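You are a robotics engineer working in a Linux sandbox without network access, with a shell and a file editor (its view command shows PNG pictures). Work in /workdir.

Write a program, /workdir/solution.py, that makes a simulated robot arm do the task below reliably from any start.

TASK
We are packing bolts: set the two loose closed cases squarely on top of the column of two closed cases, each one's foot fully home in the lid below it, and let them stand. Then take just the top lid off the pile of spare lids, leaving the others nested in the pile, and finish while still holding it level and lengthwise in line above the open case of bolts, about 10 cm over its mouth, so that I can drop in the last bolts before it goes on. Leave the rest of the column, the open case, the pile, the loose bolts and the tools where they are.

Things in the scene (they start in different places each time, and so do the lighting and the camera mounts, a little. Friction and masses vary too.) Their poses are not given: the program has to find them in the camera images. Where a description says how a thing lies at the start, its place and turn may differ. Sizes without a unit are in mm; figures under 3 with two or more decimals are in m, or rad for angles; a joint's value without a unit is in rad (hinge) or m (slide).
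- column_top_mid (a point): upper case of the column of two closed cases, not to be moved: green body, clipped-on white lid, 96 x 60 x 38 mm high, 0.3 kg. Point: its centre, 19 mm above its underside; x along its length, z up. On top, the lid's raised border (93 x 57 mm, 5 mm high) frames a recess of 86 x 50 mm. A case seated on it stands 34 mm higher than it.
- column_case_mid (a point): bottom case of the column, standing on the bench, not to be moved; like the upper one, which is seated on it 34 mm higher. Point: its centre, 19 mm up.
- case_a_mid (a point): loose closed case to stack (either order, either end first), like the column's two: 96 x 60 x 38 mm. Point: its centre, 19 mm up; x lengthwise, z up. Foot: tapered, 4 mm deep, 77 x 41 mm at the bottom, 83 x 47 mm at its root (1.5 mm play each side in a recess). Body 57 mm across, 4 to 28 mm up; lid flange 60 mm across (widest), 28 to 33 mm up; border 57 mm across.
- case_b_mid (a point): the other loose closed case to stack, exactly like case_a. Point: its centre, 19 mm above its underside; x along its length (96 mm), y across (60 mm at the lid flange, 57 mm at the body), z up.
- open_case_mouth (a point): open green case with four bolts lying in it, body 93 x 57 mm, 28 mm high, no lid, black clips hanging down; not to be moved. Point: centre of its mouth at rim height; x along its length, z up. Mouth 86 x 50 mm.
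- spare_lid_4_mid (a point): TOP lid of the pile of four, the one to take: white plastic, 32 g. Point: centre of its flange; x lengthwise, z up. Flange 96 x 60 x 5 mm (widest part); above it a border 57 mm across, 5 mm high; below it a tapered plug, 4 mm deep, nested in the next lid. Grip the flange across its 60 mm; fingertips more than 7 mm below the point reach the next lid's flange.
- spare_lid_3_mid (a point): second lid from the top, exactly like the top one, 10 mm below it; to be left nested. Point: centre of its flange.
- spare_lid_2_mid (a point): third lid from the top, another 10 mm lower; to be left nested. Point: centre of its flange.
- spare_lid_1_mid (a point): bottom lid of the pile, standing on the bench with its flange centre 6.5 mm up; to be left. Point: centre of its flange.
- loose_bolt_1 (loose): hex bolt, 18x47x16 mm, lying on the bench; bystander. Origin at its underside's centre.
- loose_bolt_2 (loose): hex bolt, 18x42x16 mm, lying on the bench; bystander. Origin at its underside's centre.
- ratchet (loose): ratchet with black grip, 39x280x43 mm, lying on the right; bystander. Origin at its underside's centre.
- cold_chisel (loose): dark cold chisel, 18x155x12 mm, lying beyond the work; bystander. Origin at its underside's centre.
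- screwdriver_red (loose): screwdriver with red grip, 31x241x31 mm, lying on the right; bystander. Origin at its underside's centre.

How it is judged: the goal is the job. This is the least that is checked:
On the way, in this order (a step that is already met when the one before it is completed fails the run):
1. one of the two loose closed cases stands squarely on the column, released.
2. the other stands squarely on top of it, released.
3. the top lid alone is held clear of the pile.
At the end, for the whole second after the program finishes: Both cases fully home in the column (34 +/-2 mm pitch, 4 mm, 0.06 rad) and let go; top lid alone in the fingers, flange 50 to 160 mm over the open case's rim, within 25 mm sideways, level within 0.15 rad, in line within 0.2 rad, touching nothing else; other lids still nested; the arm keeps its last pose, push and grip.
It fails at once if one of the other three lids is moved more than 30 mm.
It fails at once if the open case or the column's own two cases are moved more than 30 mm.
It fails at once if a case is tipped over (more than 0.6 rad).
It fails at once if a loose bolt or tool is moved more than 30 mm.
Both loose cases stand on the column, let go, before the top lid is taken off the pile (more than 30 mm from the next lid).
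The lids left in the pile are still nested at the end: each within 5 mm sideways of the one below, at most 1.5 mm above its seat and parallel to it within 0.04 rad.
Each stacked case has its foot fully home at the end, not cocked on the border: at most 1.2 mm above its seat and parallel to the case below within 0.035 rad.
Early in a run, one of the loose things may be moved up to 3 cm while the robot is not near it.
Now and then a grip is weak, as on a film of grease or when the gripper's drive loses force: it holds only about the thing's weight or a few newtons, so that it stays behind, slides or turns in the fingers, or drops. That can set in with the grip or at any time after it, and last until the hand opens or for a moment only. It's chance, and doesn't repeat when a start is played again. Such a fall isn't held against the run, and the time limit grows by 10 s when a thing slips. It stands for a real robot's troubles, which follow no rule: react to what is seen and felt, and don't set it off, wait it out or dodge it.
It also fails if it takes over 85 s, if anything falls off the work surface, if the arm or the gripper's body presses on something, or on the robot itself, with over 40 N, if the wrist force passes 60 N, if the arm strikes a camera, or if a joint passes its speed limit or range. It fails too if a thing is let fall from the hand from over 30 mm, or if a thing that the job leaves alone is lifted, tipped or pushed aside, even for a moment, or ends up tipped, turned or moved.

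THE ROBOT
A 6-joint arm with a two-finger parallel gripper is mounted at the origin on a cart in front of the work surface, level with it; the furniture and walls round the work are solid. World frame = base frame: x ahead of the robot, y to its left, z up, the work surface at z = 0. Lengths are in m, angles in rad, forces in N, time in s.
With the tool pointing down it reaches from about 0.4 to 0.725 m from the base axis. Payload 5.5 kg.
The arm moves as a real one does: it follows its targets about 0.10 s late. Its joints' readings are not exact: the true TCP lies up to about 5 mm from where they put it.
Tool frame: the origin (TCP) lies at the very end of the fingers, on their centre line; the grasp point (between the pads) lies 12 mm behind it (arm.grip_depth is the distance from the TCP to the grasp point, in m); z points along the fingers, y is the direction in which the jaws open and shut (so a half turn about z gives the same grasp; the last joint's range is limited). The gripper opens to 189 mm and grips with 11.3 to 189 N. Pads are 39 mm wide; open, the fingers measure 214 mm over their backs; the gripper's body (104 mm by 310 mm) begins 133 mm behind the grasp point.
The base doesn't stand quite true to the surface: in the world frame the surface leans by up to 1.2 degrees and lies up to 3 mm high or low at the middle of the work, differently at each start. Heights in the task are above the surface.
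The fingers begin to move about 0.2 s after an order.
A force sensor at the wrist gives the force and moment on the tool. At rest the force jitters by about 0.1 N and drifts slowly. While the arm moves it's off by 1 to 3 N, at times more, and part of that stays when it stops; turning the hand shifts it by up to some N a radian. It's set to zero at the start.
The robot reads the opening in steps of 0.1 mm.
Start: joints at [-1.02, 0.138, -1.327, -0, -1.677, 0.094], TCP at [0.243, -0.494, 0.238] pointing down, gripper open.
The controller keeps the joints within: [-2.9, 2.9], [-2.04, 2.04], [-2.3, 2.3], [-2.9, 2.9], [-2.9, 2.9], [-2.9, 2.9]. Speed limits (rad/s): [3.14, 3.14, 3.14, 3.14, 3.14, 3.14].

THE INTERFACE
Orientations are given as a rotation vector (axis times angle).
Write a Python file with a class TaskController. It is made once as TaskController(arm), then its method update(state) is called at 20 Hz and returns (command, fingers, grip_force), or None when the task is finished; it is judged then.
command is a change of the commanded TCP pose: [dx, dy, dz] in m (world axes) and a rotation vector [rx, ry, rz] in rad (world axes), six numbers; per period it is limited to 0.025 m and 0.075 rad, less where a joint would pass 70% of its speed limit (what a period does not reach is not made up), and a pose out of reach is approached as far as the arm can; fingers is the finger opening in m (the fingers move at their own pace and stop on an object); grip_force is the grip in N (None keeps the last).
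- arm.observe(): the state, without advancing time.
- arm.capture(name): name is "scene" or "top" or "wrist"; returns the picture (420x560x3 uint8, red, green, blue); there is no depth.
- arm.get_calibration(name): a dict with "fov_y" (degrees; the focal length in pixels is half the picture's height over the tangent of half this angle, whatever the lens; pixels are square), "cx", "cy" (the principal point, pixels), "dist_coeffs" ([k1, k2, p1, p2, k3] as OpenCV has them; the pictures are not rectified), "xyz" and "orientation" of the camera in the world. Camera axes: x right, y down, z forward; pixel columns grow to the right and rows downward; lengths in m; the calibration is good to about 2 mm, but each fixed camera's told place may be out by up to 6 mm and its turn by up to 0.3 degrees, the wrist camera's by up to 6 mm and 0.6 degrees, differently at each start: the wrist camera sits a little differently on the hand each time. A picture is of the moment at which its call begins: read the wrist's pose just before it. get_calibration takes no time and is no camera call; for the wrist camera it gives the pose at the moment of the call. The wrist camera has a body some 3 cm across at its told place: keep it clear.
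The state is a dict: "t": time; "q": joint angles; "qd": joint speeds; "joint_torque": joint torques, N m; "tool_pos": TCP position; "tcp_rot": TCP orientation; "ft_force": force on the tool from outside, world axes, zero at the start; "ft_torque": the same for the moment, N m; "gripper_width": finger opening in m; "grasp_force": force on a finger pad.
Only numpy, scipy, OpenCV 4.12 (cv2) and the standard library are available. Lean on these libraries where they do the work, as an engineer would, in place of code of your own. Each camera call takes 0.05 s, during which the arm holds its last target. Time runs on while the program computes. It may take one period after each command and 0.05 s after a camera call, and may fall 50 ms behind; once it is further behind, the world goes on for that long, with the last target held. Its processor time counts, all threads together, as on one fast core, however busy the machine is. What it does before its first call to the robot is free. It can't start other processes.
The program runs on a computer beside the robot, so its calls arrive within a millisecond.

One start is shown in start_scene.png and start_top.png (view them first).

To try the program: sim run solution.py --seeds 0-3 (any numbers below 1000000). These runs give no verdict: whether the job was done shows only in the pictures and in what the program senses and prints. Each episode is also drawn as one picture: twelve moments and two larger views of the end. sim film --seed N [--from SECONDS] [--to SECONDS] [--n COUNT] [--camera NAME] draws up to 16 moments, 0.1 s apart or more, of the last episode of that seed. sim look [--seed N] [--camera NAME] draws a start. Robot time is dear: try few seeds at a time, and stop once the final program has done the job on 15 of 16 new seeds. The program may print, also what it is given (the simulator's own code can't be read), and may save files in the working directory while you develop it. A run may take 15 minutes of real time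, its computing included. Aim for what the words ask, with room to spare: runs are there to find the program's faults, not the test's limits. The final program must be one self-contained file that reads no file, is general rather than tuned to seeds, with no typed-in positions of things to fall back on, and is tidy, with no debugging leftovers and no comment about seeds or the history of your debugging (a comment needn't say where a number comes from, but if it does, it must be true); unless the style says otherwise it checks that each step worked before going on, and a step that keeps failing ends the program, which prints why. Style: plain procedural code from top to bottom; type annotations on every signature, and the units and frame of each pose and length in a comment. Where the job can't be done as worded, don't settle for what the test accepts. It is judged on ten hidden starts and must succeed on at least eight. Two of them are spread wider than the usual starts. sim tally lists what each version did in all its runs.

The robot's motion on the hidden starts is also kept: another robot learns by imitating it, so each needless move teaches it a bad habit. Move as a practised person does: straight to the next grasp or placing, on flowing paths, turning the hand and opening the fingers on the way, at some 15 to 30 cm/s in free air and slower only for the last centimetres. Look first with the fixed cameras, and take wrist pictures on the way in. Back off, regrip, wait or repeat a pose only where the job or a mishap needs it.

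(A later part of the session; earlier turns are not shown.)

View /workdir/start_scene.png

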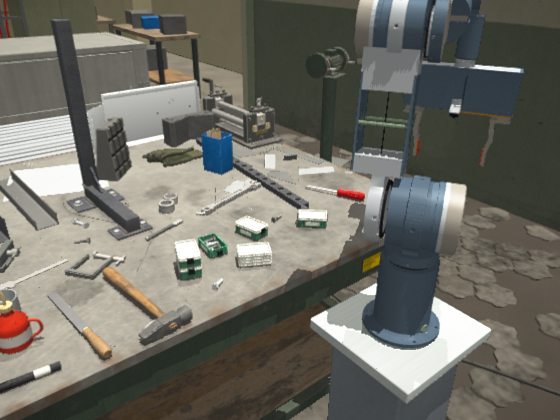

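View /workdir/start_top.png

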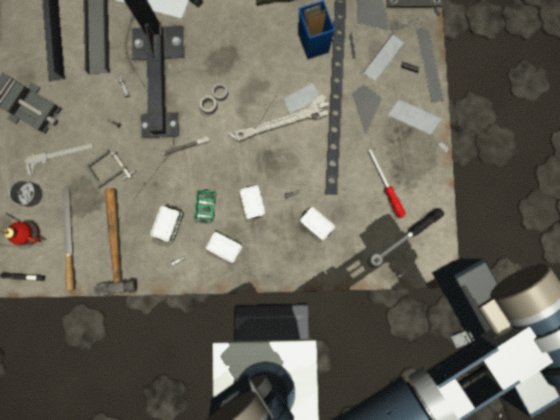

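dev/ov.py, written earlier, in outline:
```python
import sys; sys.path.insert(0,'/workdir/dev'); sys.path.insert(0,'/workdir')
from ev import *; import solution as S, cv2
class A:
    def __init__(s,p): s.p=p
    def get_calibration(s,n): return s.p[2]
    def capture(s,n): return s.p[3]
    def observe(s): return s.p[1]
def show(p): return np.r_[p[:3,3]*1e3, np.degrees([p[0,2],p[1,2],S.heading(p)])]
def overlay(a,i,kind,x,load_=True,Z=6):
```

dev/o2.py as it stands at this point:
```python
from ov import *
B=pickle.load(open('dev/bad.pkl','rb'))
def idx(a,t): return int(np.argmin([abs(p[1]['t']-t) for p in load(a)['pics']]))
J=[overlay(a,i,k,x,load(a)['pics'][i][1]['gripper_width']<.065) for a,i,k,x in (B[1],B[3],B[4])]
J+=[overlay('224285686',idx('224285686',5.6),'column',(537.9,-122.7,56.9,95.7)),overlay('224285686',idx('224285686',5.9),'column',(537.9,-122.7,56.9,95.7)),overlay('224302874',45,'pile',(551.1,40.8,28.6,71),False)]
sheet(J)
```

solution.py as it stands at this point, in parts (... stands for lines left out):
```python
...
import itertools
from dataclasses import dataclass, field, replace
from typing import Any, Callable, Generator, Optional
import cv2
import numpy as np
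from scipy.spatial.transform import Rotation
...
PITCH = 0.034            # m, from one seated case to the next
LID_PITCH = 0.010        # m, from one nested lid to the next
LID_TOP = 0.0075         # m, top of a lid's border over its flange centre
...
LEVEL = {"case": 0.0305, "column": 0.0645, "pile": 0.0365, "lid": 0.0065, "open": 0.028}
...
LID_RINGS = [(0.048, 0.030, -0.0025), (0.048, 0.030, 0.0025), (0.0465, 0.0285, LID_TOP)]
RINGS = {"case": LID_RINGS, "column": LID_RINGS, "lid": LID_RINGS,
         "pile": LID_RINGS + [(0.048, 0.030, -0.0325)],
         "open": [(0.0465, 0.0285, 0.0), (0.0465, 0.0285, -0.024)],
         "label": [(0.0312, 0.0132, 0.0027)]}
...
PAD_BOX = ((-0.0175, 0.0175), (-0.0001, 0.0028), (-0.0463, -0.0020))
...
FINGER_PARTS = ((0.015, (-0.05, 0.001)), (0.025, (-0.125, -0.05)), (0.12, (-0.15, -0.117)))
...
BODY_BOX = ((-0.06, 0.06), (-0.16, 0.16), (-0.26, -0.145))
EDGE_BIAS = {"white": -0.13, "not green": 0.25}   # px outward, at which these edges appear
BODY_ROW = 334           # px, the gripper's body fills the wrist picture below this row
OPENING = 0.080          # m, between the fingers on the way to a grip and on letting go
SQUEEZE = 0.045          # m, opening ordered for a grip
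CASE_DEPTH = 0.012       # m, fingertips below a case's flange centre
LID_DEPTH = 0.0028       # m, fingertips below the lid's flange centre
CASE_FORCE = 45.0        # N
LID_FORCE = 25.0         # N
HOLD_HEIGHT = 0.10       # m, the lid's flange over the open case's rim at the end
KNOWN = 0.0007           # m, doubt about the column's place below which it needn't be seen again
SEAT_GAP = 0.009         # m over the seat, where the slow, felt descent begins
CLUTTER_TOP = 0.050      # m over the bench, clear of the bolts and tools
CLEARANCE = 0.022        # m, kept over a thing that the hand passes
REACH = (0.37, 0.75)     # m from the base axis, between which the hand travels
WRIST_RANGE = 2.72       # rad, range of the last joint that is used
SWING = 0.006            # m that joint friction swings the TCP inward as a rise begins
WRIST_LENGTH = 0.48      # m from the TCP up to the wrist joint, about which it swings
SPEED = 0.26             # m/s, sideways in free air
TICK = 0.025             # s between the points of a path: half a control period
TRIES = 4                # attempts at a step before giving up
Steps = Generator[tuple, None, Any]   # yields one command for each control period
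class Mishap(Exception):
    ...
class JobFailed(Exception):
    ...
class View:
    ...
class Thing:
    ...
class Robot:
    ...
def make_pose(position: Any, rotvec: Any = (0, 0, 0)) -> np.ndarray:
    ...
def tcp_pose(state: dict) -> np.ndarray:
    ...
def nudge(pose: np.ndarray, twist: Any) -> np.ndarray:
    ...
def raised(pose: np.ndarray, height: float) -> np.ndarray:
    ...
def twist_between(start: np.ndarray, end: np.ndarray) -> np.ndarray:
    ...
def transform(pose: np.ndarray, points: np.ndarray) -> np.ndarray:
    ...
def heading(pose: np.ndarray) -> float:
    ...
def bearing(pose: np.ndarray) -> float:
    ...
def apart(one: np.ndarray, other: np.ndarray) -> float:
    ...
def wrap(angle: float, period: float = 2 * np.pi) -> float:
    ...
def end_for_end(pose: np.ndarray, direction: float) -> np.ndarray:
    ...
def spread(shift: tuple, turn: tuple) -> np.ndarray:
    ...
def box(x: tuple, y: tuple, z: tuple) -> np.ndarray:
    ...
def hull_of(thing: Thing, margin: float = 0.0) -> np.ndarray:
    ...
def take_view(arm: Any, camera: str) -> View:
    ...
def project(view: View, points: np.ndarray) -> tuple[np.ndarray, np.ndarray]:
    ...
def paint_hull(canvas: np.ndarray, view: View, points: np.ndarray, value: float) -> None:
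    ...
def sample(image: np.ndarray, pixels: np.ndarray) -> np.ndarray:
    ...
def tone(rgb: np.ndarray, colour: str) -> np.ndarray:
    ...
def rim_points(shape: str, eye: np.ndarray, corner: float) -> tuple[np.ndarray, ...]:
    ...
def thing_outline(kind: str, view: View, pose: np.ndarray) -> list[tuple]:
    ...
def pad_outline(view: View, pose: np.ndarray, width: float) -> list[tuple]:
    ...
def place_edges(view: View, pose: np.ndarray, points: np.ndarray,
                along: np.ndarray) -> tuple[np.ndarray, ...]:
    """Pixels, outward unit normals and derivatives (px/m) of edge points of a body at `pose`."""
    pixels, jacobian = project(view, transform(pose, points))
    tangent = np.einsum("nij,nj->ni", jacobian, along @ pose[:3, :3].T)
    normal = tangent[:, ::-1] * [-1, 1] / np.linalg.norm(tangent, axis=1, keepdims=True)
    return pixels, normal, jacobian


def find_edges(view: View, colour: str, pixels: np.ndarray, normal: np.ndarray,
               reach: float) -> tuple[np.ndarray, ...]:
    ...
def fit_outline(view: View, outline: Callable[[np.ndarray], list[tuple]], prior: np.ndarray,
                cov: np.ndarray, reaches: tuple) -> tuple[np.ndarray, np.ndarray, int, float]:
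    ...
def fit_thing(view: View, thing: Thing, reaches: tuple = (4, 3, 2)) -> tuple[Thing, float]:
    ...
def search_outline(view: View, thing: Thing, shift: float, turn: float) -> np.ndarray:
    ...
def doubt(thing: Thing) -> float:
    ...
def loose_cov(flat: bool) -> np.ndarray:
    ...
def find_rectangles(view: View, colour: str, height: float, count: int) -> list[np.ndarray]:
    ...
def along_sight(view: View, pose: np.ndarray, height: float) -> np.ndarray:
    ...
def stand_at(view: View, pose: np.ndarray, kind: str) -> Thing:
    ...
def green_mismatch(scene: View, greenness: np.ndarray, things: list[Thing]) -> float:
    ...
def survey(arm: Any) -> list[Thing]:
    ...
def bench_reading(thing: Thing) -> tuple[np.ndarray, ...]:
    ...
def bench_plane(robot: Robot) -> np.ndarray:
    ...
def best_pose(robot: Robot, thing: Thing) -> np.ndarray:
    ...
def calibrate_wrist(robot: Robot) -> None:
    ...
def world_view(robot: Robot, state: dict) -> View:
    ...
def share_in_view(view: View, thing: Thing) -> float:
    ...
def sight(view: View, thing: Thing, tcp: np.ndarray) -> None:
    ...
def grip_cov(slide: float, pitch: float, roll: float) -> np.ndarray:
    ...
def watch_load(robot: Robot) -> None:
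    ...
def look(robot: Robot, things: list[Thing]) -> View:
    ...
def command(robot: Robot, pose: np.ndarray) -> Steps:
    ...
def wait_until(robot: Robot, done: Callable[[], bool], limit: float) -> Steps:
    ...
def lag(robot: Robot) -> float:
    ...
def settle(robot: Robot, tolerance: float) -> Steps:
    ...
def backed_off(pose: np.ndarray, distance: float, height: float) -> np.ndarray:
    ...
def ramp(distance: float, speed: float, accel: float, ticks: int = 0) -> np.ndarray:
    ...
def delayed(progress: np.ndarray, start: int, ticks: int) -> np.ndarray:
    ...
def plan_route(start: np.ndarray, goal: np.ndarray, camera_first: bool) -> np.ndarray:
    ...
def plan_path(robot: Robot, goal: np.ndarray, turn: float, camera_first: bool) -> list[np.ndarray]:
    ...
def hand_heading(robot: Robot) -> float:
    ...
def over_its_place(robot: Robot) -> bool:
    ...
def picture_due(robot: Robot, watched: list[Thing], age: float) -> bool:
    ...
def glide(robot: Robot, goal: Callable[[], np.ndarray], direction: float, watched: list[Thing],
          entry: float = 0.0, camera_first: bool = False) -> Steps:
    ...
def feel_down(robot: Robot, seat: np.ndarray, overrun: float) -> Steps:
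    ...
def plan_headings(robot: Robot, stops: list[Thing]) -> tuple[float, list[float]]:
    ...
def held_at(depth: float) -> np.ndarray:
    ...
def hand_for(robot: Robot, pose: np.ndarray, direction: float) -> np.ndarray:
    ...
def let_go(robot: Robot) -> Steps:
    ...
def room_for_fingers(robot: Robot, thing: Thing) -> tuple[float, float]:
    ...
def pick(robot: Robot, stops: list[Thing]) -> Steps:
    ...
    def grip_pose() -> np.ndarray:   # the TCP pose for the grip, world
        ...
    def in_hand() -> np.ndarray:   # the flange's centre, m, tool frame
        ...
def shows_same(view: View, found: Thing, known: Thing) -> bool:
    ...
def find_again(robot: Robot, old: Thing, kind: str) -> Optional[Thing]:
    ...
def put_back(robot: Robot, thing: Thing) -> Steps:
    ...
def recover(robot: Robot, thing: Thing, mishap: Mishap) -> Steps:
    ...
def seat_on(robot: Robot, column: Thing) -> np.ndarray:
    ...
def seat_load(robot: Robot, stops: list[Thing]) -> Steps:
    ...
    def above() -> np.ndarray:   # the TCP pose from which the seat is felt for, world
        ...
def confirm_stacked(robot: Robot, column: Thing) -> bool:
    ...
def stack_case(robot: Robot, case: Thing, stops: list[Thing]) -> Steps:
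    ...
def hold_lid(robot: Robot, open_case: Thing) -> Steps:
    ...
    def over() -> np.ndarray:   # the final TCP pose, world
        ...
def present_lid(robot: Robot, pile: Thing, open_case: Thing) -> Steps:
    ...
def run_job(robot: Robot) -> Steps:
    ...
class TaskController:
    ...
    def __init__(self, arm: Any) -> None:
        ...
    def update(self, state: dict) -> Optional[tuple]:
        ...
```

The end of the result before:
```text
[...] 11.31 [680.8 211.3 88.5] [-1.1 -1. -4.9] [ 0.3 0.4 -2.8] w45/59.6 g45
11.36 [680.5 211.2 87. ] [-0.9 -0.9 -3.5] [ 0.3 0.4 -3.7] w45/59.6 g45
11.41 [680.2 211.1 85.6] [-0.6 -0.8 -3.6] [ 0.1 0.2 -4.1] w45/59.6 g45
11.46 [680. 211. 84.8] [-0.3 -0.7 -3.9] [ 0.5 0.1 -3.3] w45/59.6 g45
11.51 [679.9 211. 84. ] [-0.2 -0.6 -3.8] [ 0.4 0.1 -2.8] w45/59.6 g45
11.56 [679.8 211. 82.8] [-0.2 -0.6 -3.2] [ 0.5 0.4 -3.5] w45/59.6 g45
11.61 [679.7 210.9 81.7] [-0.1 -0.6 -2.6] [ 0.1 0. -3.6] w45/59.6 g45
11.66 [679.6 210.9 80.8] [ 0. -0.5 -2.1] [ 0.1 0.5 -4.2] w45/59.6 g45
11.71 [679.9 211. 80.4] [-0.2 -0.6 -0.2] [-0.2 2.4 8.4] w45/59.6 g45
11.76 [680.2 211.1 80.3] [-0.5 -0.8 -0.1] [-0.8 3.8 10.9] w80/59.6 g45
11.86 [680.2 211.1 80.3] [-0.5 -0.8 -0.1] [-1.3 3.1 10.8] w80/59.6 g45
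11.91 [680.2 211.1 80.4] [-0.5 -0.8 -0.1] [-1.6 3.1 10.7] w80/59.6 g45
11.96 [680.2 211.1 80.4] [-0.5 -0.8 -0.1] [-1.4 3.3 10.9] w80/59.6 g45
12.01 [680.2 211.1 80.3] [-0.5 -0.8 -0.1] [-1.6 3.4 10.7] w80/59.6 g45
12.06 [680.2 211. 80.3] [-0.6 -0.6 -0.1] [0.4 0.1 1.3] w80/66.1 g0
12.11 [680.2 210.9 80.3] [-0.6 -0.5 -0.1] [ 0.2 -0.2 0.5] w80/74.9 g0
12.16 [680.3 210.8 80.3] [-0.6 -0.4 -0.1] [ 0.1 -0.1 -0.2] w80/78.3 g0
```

```bash
cd /workdir && cat > dev/o2.py <<'EOF'
import sys; sys.path.insert(0,'/workdir/dev')
from ov import *
c=(680,210,58,127)
sheet([overlay('226070572',i,'column',c) for i in (9,12,13,14,21,22)])
EOF
python3 dev/o2.py
```

View /workdir/dev/m.png

```text
226070572 9 [680.3 209.1  56.4   0.1   0.1 127.3] 24 0.6
226070572 12 [679.2 210.8  52.3   0.1   0.1 127.1] 84 0.97
226070572 13 [679.6 210.3  52.7  -0.1  -0.3 127.2] 113 0.98
226070572 14 [681.4 208.   51.9  -0.5  -0.1 127. ] 103 1.0
226070572 21 [679.2 210.2  55.6   0.7   0.7 127. ] 109 0.85
226070572 22 [681.4 208.   52.4   0.6  -0.3 127.2] 109 1.0
```

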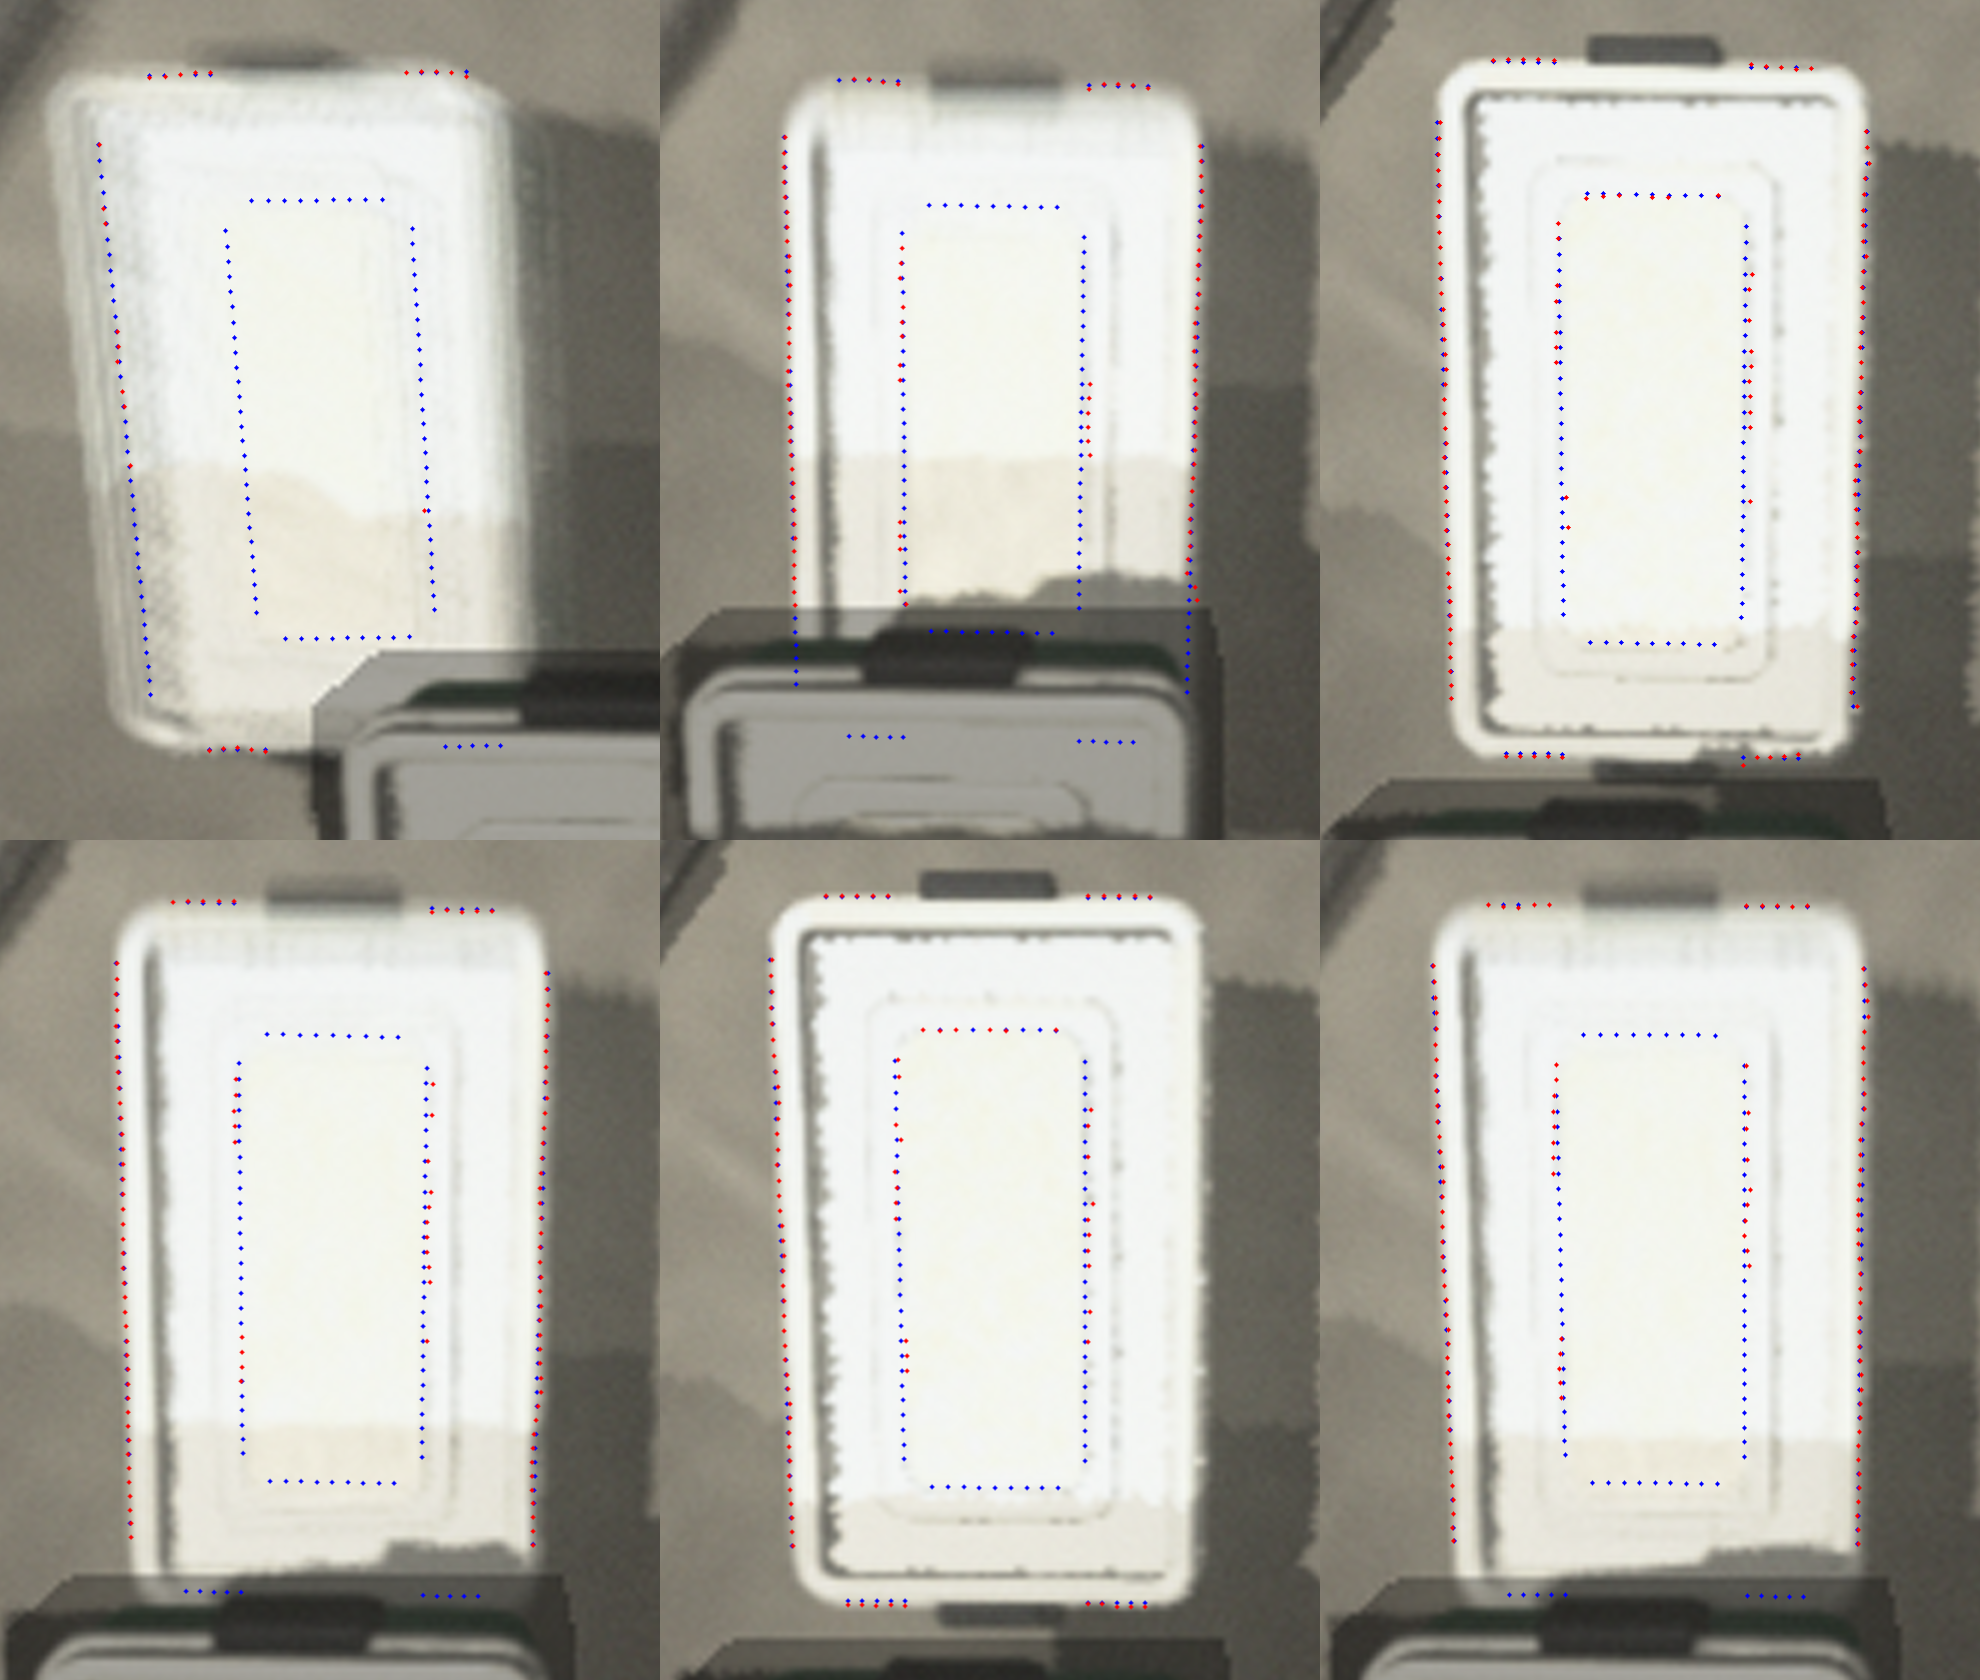

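```bash
cd /workdir && cat > dev/blur.py <<'EOF'
import sys; sys.path.insert(0,'/workdir/dev')
from ov import *
def vel(L,t):
    T=[(x[0]['t'],S.tcp_pose(x[0])) for x in L['ticks']]+[(p[1]['t'],S.tcp_pose(p[1])) for p in L['pics'][3:]]
    a=max([x for x in T if x[0]<t-.02],key=lambda x:x[0]); b=min([x for x in T if x[0]>t+.02],key=lambda x:x[0])
    return S.twist_between(a[1],b[1])/(b[0]-a[0])
if __name__=='__main__':
  L=load('226070572'); a0=A(L['pics'][2]); r=S.Robot(a0,a0.observe(),None); S.calibrate_wrist(r)
  P=S.make_pose((.6799,.2103,.058),(0,0,np.radians(127.1)))
  for i in (8,9,10,12,13,14,15,20,21,22):
    p=L['pics'][i]; r.wrist.image=p[3].astype('f4'); v=S.world_view(r,p[1]); tw=vel(L,p[1]['t'])
    v2=S.replace(v,pose=S.nudge(S.tcp_pose(p[1]),tw*.01)@r.wrist.pose)
    for name,pt,al in (('top',[[.048,y,.0025] for y in (-.02,-.018,-.016,.016,.018,.02)],(0,1,0)),('left',[[x,.03,.0025] for x in np.linspace(.02,.038,6)],(-1,0,0))):
        if name=='left' and i>10: continue
        pt=np.array(pt); px,nm,_=S.place_edges(v,P,pt,np.tile(al,(len(pt),1))); px2=S.project(v2,S.transform(P,pt))[0]
        s=np.arange(-10,11); pr=S.sample(v.image,px[:,None]+s[None,:,None]*nm[:,None])[...,2].mean(0)
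        print(i,name,'v %6.0f px/s'%(((px2-px)*nm).sum(1).mean()*100),pr.round().astype(int))
EOF
python3 dev/blur.py
```

```text
8 top v     55 px/s [224 222 221 217 204 193 202 208 202 181 154 129 119 118 118 118 118 116 117 118 118]
8 left v    332 px/s [226 220 211 199 180 168 152 120  97  93  94  84  74  74  81  88  87  88  89  85  89]
9 top v    171 px/s [143 146 162 187 194 171 173 198 188 170 161 160 167 167 167 166 166 167 166 166 165]
9 left v    272 px/s [191 184 176 169 158 149 135 122 107  91  83  81  77  75  76  74  70  70  70  70  70]
10 top v    185 px/s [112 113 112 112 111 112 112 112 112 112 112 111 110 111 112 113 113 112 112 112 112]
10 left v     75 px/s [117 117 116 114 113 113 114 116 120 122 124 124 119 110  95  73  59  56  57  61  63]
12 top v   -184 px/s [125 120 172 218 222 216 208 210 218 218 218 218 218 218 217 216 210 213 217 215 212]
13 top v    -11 px/s [221 221 221 220 213 183 164 196 202 175 136 114 103  98  98  98  97  96  89  73  64]
14 top v    190 px/s [168 163 159 157 152 145 136 124  96  69  62  67  88 130 163 149 128 172 217 220 214]
15 top v    216 px/s [111 112 112 110 110 110 111 111 110 110 111 110 111 111 111 111 112 113 111 111 112]
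20 top v   -105 px/s [202 182 170 169 168 165 156 151 144 138 135 117  80  64  63  70  94 133 154 131 134]
21 top v      0 px/s [222 221 222 221 212 180 173 205 213 205 173 128 102  99  98  97  96  96  95  94  92]
22 top v    190 px/s [168 163 158 155 151 145 136 127 103  72  62  64  78 117 161 164 130 154 208 220 216]
```

```bash
cd /workdir && sed -i 's/np.radians(127.1)/np.radians(-52.9)/' dev/blur.py && python3 dev/blur.py
```

```text
8 top v    -65 px/s [235 233 221 184 167 200 223 228 223 197 148 122 114 110 110 112 111 109 108 107 106]
8 left v   -400 px/s [236 233 229 225 218 209 205 208 206 200 194 180 167 161 152 150 153 153 149 148 134]
9 top v   -198 px/s [243 242 238 233 229 227 227 226 224 222 211 189 168 151 137 131 130 131 132 132 131]
9 left v   -307 px/s [241 238 232 226 218 217 220 214 212 198 186 186 178 179 184 180 175 157 141 138 137]
10 top v   -212 px/s [246 246 245 243 243 242 239 234 231 223 218 201 184 161 149 131 119 114 116 122 125]
10 left v    -75 px/s [228 221 199 166 146 158 191 216 221 205 173 141 125 121 122 121 121 120 122 122 120]
12 top v    220 px/s [236 233 229 222 216 209 198 182 167 151 138 135 135 135 135 135 134 133 133 133 132]
13 top v     14 px/s [243 239 214 180 196 231 236 232 211 173 145 135 133 133 133 132 132 131 130 129 129]
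14 top v   -218 px/s [244 243 239 232 228 226 225 221 221 221 212 198 180 156 141 135 133 132 132 131 131]
15 top v   -246 px/s [246 246 244 244 243 243 240 237 236 224 224 206 199 169 159 143 126 116 116 121 126]
20 top v    128 px/s [226 220 218 222 227 228 213 187 165 148 136 134 132 131 132 132 130 130 130 129 129]
21 top v      0 px/s [242 236 205 154 190 230 236 235 226 193 145 134 132 131 131 131 130 129 130 129 128]
22 top v   -223 px/s [244 243 239 232 229 226 224 221 220 219 211 201 182 159 146 136 133 132 131 130 130]
```

```bash
cd /workdir && cat > dev/blur2.py <<'EOF'
import sys,re; sys.path.insert(0,'/workdir/dev')
from ov import *
def back(L,t):
    T=[(x[0]['t'],S.tcp_pose(x[0])) for x in L['ticks']]+[(p[1]['t'],S.tcp_pose(p[1])) for p in L['pics'][3:]]
    a=max([x for x in T if x[0]<t-.02],key=lambda x:x[0]); b=min(T,key=lambda x:abs(x[0]-t))
    return S.twist_between(a[1],b[1])/(b[0]-a[0])
def truths(L):
    out=[];t0=0
    for e in L['ev']:
        if 'GRIP' in e:
            x=np.array(re.search(r'\[(.*?)\]',e).group(1).split(),float); t=float(e.split()[0])
            out.append((e.split()[2],t0,t,S.make_pose(x[:3]/1e3,(0,0,np.radians(x[5])))));t0=t
    return out[:3]
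if __name__=='__main__':
  ims=[]
  for a in sys.argv[1:]:
    L=load(a); a0=A(L['pics'][2]); r=S.Robot(a0,a0.observe(),None); S.calibrate_wrist(r); D=[]
    for kind,t0,t1,P in truths(L):
      for p in L['pics'][3:]:
        if not(t0<p[1]['t']<t1 and p[1]['gripper_width']>.07): continue
        r.wrist.image=p[3].astype('f4'); v=S.world_view(r,p[1]); tw=back(L,p[1]['t'])
        v2=S.replace(v,pose=S.nudge(S.tcp_pose(p[1]),tw*.01)@r.wrist.pose)
        for col,pt,al,w in S.thing_outline(kind,v,P):
            if col!='white': continue
            px,nm,_=S.place_edges(v,P,pt,al); vn=((S.project(v2,S.transform(P,pt))[0]-px)*nm).sum(1)*100
            o,f,c=S.find_edges(v,col,px,nm,8)
            for d in np.unique(al,axis=0):
                m=(al==d).all(1)&f&(w>.7)
                if m.sum()>6: D.append((np.median(vn[m]),np.median(o[m])))
    D=np.array(D); im=np.full((300,460,3),255,'uint8')
    for y in range(-8,9,2): cv2.line(im,(0,150-y*16),(460,150-y*16),(220,220,220) if y else (0,0,0))
    for x in range(-400,401,100): cv2.line(im,(230+x//2,0),(230+x//2,300),(220,220,220) if x else (0,0,0))
    for x,y in D: cv2.circle(im,(int(230+x/2),int(150-y*16)),3,(0,0,220),-1)
    cv2.putText(im,a+' %.0f'%L['pics'][0][3].mean(),(5,15),0,.5,(200,0,0)); ims.append(im)
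  sheet(ims)
EOF
python3 dev/blur2.py 226070572 225476929 225490676 225484225 225480986 225694478 225695212 224060728 224320351 224874280 224928501 225239861
```

View /workdir/dev/m.png

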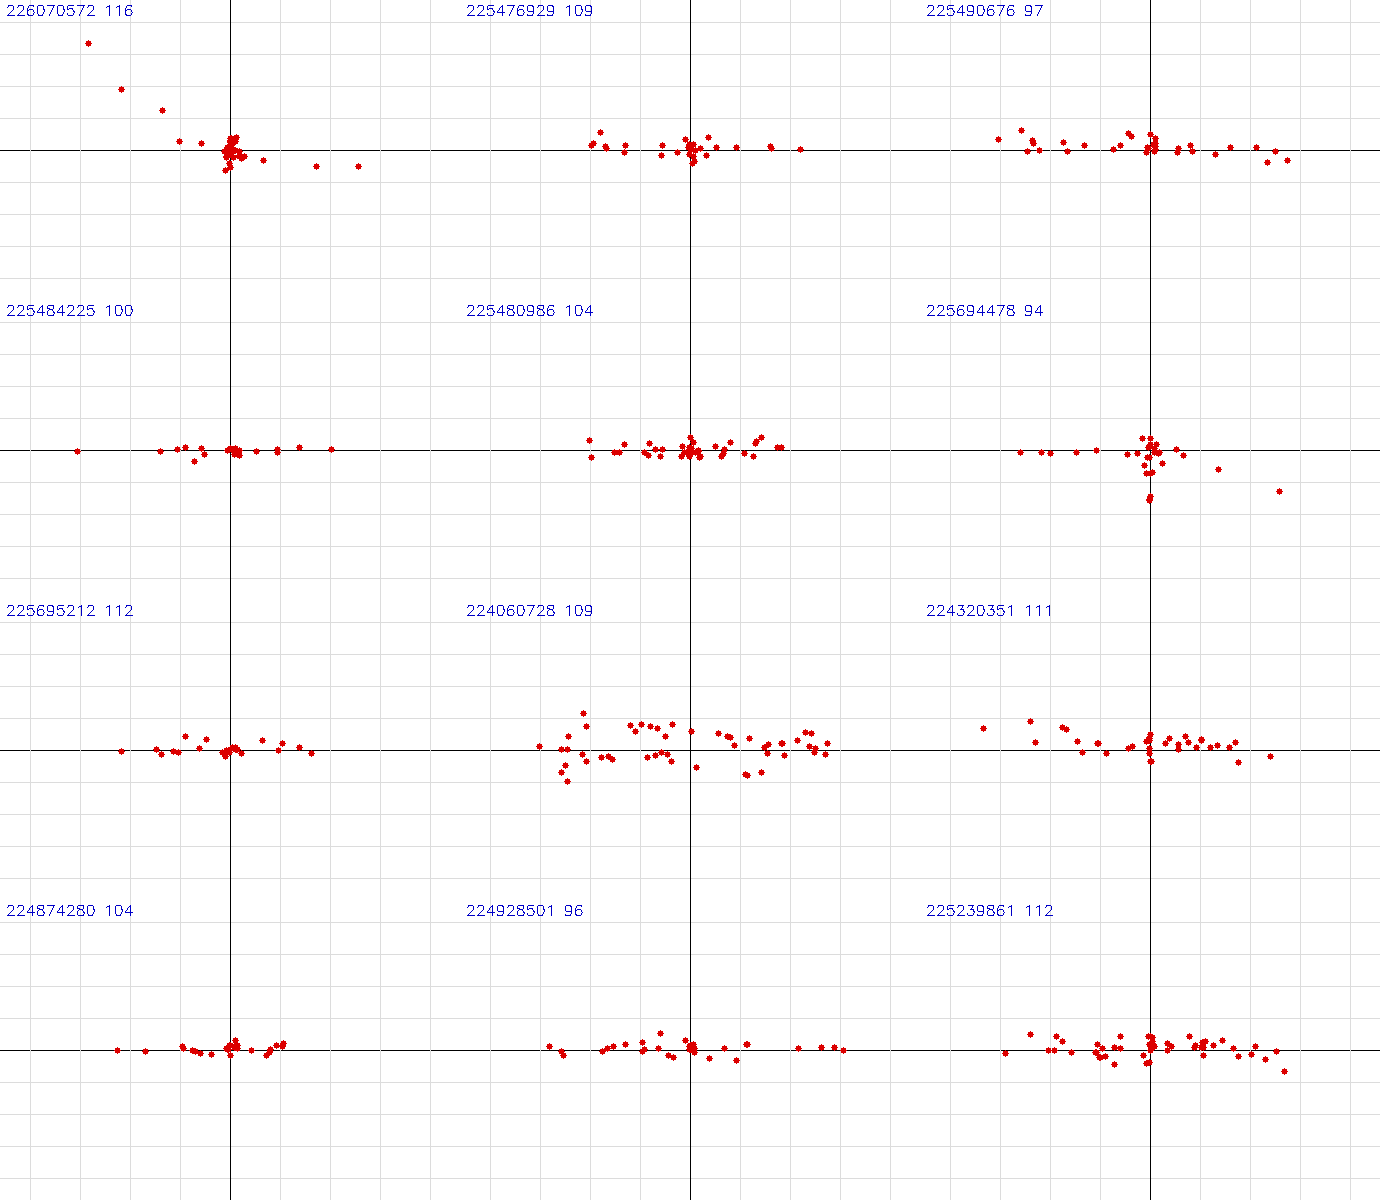

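```bash
cd /workdir && cat > dev/expo.py <<'EOF'
import sys,re,time; sys.path.insert(0,'/workdir/dev')
from blur2 import *
def echo(v,tw,tcp):
    xs=np.arange(-.25,.25,.012); g=np.stack(np.meshgrid(xs,xs),-1).reshape(-1,2)+v.pose[:2,3]
    pts=np.c_[g,np.full(len(g),.01)]
    px,J=S.project(v,pts); fl=np.einsum('nij,nj->ni',J,tw[:3]+np.cross(tw[3:],pts-tcp)); sp=np.linalg.norm(fl,axis=1)
    ts=np.arange(-.06,.0601,.002); pl=px[:,None]+ts[None,:,None]*fl[:,None]
    ok=(sp>150)&(S.sample(v.clear,pl).min(1)>0)
    if ok.sum()<50: return None,0
    I=(S.sample(v.image[...,1],pl[ok])/255)**2.2
    from scipy.ndimage import gaussian_filter1d as gf
    d=gf(I,1.5,axis=1,order=2)[:,4:-4]
    d=d/np.sqrt(np.sqrt((d**2).mean(1,keepdims=True)))
    ac=np.array([(d[:,k:]*d[:,:d.shape[1]-k]).mean() for k in range(26)])
    return ac/ac[0],np.median(sp[ok])
ims=[]
for a in sys.argv[1:]:
    L=load(a); a0=A(L['pics'][2]); r=S.Robot(a0,a0.observe(),None); S.calibrate_wrist(r); im=np.full((300,460,3),255,'uint8')
    for x in range(0,51,10): cv2.line(im,(x*9,0),(x*9,300),(220,220,220))
    cv2.line(im,(0,150),(460,150),(0,0,0))
    for p in L['pics'][3:]:
        r.load=S.Thing('case',S.held_at(.0113),None,.0305) if p[1]['gripper_width']<.062 else None
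        r.wrist.image=p[3].astype('f4'); v=S.world_view(r,p[1]); ac,sp=echo(v,back(L,p[1]['t']),p[1]['tool_pos'])
        if ac is not None: cv2.polylines(im,[np.c_[np.arange(26)*18,150-ac*200].astype('i4')],False,(0,0,200),1,cv2.LINE_AA)
    cv2.putText(im,a,(205,15),0,.5,(200,0,0)); ims.append(im)
sheet(ims)
EOF
python3 dev/expo.py 226070572 225476929 225490676 225484225 225480986 225694478 225695212 224060728 224320351 224874280 224928501 225239861
```

View /workdir/dev/m.png

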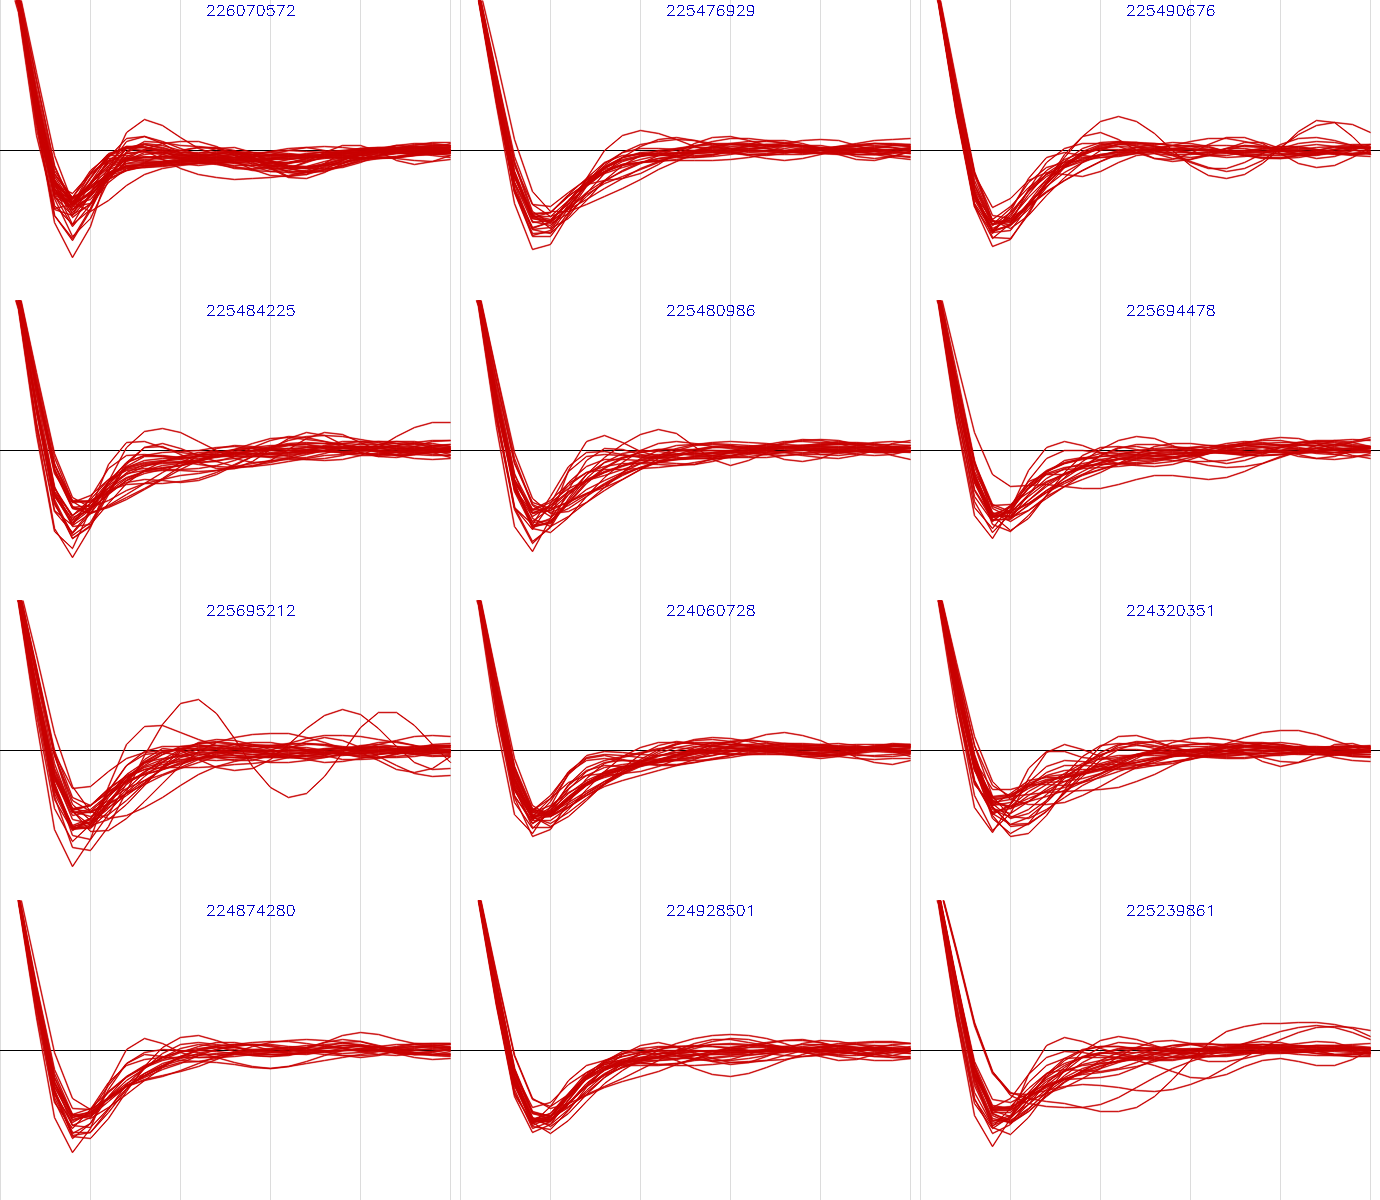

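```bash
cd /workdir && cat > dev/expo.py <<'EOF'
import sys,re,time; sys.path.insert(0,'/workdir/dev')
from blur2 import *
def widths(v,tw,tcp):
    g=cv2.GaussianBlur((v.image[...,1]/255)**2.2,(0,0),0.7)
    xs=np.arange(-.25,.25,.008); pts=np.c_[np.stack(np.meshgrid(xs,xs),-1).reshape(-1,2)+v.pose[:2,3],np.full(len(xs)**2,.02)]
    px,J=S.project(v,pts); fl=np.einsum('nij,nj->ni',J,tw[:3]+np.cross(tw[3:],pts-tcp)); sp=np.linalg.norm(fl,axis=1)
    ts=np.arange(-.04,.0401,.002); pl=px[:,None]+ts[None,:,None]*fl[:,None]
    ok=(sp>150)&(S.sample(v.clear,pl).min(1)>0)
    if ok.sum()<50: return np.zeros((0,2))
    pl,fl=pl[ok],fl[ok]; I=S.sample(g,pl); d=np.abs(np.diff(I,axis=1)); k=d.argmax(1); step=np.abs(I[:,-1]-I[:,0])
    at=pl[np.arange(len(k)),k][None]; gr=np.stack([S.sample(cv2.Sobel(g,-1,*o),at)[0] for o in ((1,0),(0,1))],1)
    vn=np.abs((gr*fl).sum(1))/(np.linalg.norm(gr,axis=1)+1e-9)
    m=(step>0.75*d.sum(1))&(step>0.06)&(np.abs(k-20)<9)&(vn>150)
    return np.c_[vn,2*step/(d.max(1)+1e-9)][m]
ims=[]
for a in sys.argv[1:]:
    L=load(a); a0=A(L['pics'][2]); r=S.Robot(a0,a0.observe(),None); S.calibrate_wrist(r); im=np.full((300,460,3),255,'uint8')
    for x in range(0,51,10): cv2.line(im,(0,299-x*6),(460,299-x*6),(220,220,220))
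    out=[]
    for p in L['pics'][3:]:
        r.load=S.Thing('case',S.held_at(.0113),None,.0305) if p[1]['gripper_width']<.062 else None
        r.wrist.image=p[3].astype('f4'); v=S.world_view(r,p[1]); W=widths(v,back(L,p[1]['t']),p[1]['tool_pos'])
        for x,y in W: cv2.circle(im,(int(x*.8),int(299-y*6)),1,(0,0,200),-1)
        if len(W)>8: out.append('%.0f(%d)'%(np.sqrt(max(np.median(W[:,1]**2-(2800/W[:,0])**2),0)),len(W)))
    print(a,' '.join(out))
    cv2.putText(im,a,(205,15),0,.5,(200,0,0)); ims.append(im)
sheet(ims)
EOF
python3 dev/expo.py 226070572 225476929 225490676 225484225 225480986 225694478 225695212 224060728 224320351 224874280 224928501 225239861
```

View /workdir/dev/m.png

```text
226070572 9(92) 10(21) 22(91) 19(114) 18(93) 15(80) 8(87) 3(73) 8(91) 8(95) 22(10) 6(107) 21(107) 19(85) 21(48) 16(12) 18(12) 18(66) 22(82) 18(79) 5(44) 7(95) 17(12) 9(98) 8(113) 24(18) 11(103) 14(33) 21(105) 20(119) 15(148) 8(134) 20(31) 19(106) 21(110) 21(63)
225476929 3(148) 2(140) 3(104) 8(43) 4(94) 4(55) 2(69) 6(54) 0(59) 0(104) 0(47) 15(18) 0(37) 0(70) 0(68) 0(88) 0(40) 0(39) 1(20) 17(24) 0(55) 0(44)
225490676 2(91) 5(34) 8(31) 0(15) 8(37) 8(49) 5(26) 6(22) 5(37) 8(31) 5(60) 0(33) 4(29) 11(48) 5(84) 5(53) 3(40) 6(42) 4(38) 7(67)
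225484225 12(52) 0(116) 5(65) 6(45) 0(31) 0(29) 0(31) 0(36) 3(37) 0(21) 0(21) 0(40) 0(63) 0(55) 0(70) 3(34) 0(16) 3(19) 3(25) 0(40) 0(37) 0(36)
225480986 15(25) 8(53) 12(45) 6(21) 5(31) 6(51) 5(45) 0(34) 3(51) 11(47) 7(21) 3(22) 3(21) 0(41) 6(18) 16(20) 0(52) 10(33) 15(28) 0(34) 3(31) 17(35) 23(32)
225694478 5(124) 0(61) 5(47) 0(46) 0(49) 1(24) 0(57) 0(22) 3(40) 4(46) 0(126) 0(57) 4(64) 4(79) 0(80) 4(71) 5(124) 8(28) 0(37) 4(69)
225695212 3(96) 0(116) 0(18) 8(14) 0(30) 1(103) 0(80) 3(93) 4(83) 6(18) 4(77) 6(97) 5(15) 13(12) 6(63) 4(69) 4(86) 0(90) 4(94) 4(61) 5(54) 5(31) 9(34) 0(62) 6(61) 7(73)
224060728 3(95) 0(116) 2(103) 2(85) 0(47) 0(25) 3(77) 2(25) 3(31) 4(29) 0(19) 0(102) 0(109) 0(108) 0(93) 0(21) 4(24) 0(97) 0(53) 0(43) 0(48) 0(71) 0(37) 2(54) 0(53)
224320351 8(83) 6(88) 7(66) 10(13) 10(83) 9(65) 7(94) 7(67) 7(53) 5(71) 7(150) 7(132) 3(27) 0(9) 7(110) 7(82) 5(34) 9(60) 8(41) 20(10) 7(82) 4(44) 8(43) 7(66) 9(78)
224874280 3(98) 2(52) 11(13) 0(51) 4(28) 0(42) 0(26) 0(80) 5(26) 0(11) 3(39) 0(45) 0(37) 6(60) 8(30) 0(17) 0(27) 0(55)
224928501 5(95) 3(96) 4(64) 9(11) 0(10) 6(35) 4(44) 0(40) 4(58) 3(55) 5(38) 3(151) 3(109) 5(100) 9(24) 4(108) 0(117) 0(155) 0(156) 0(131) 3(116) 0(29) 5(39) 7(57) 3(44) 7(79)
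225239861 3(88) 3(61) 3(47) 6(46) 6(68) 3(50) 7(49) 12(38) 8(36) 0(32) 2(56) 0(20) 0(12) 9(31) 5(75) 2(90) 4(9) 8(16) 8(45) 4(57) 8(64) 6(122) 8(81)
```

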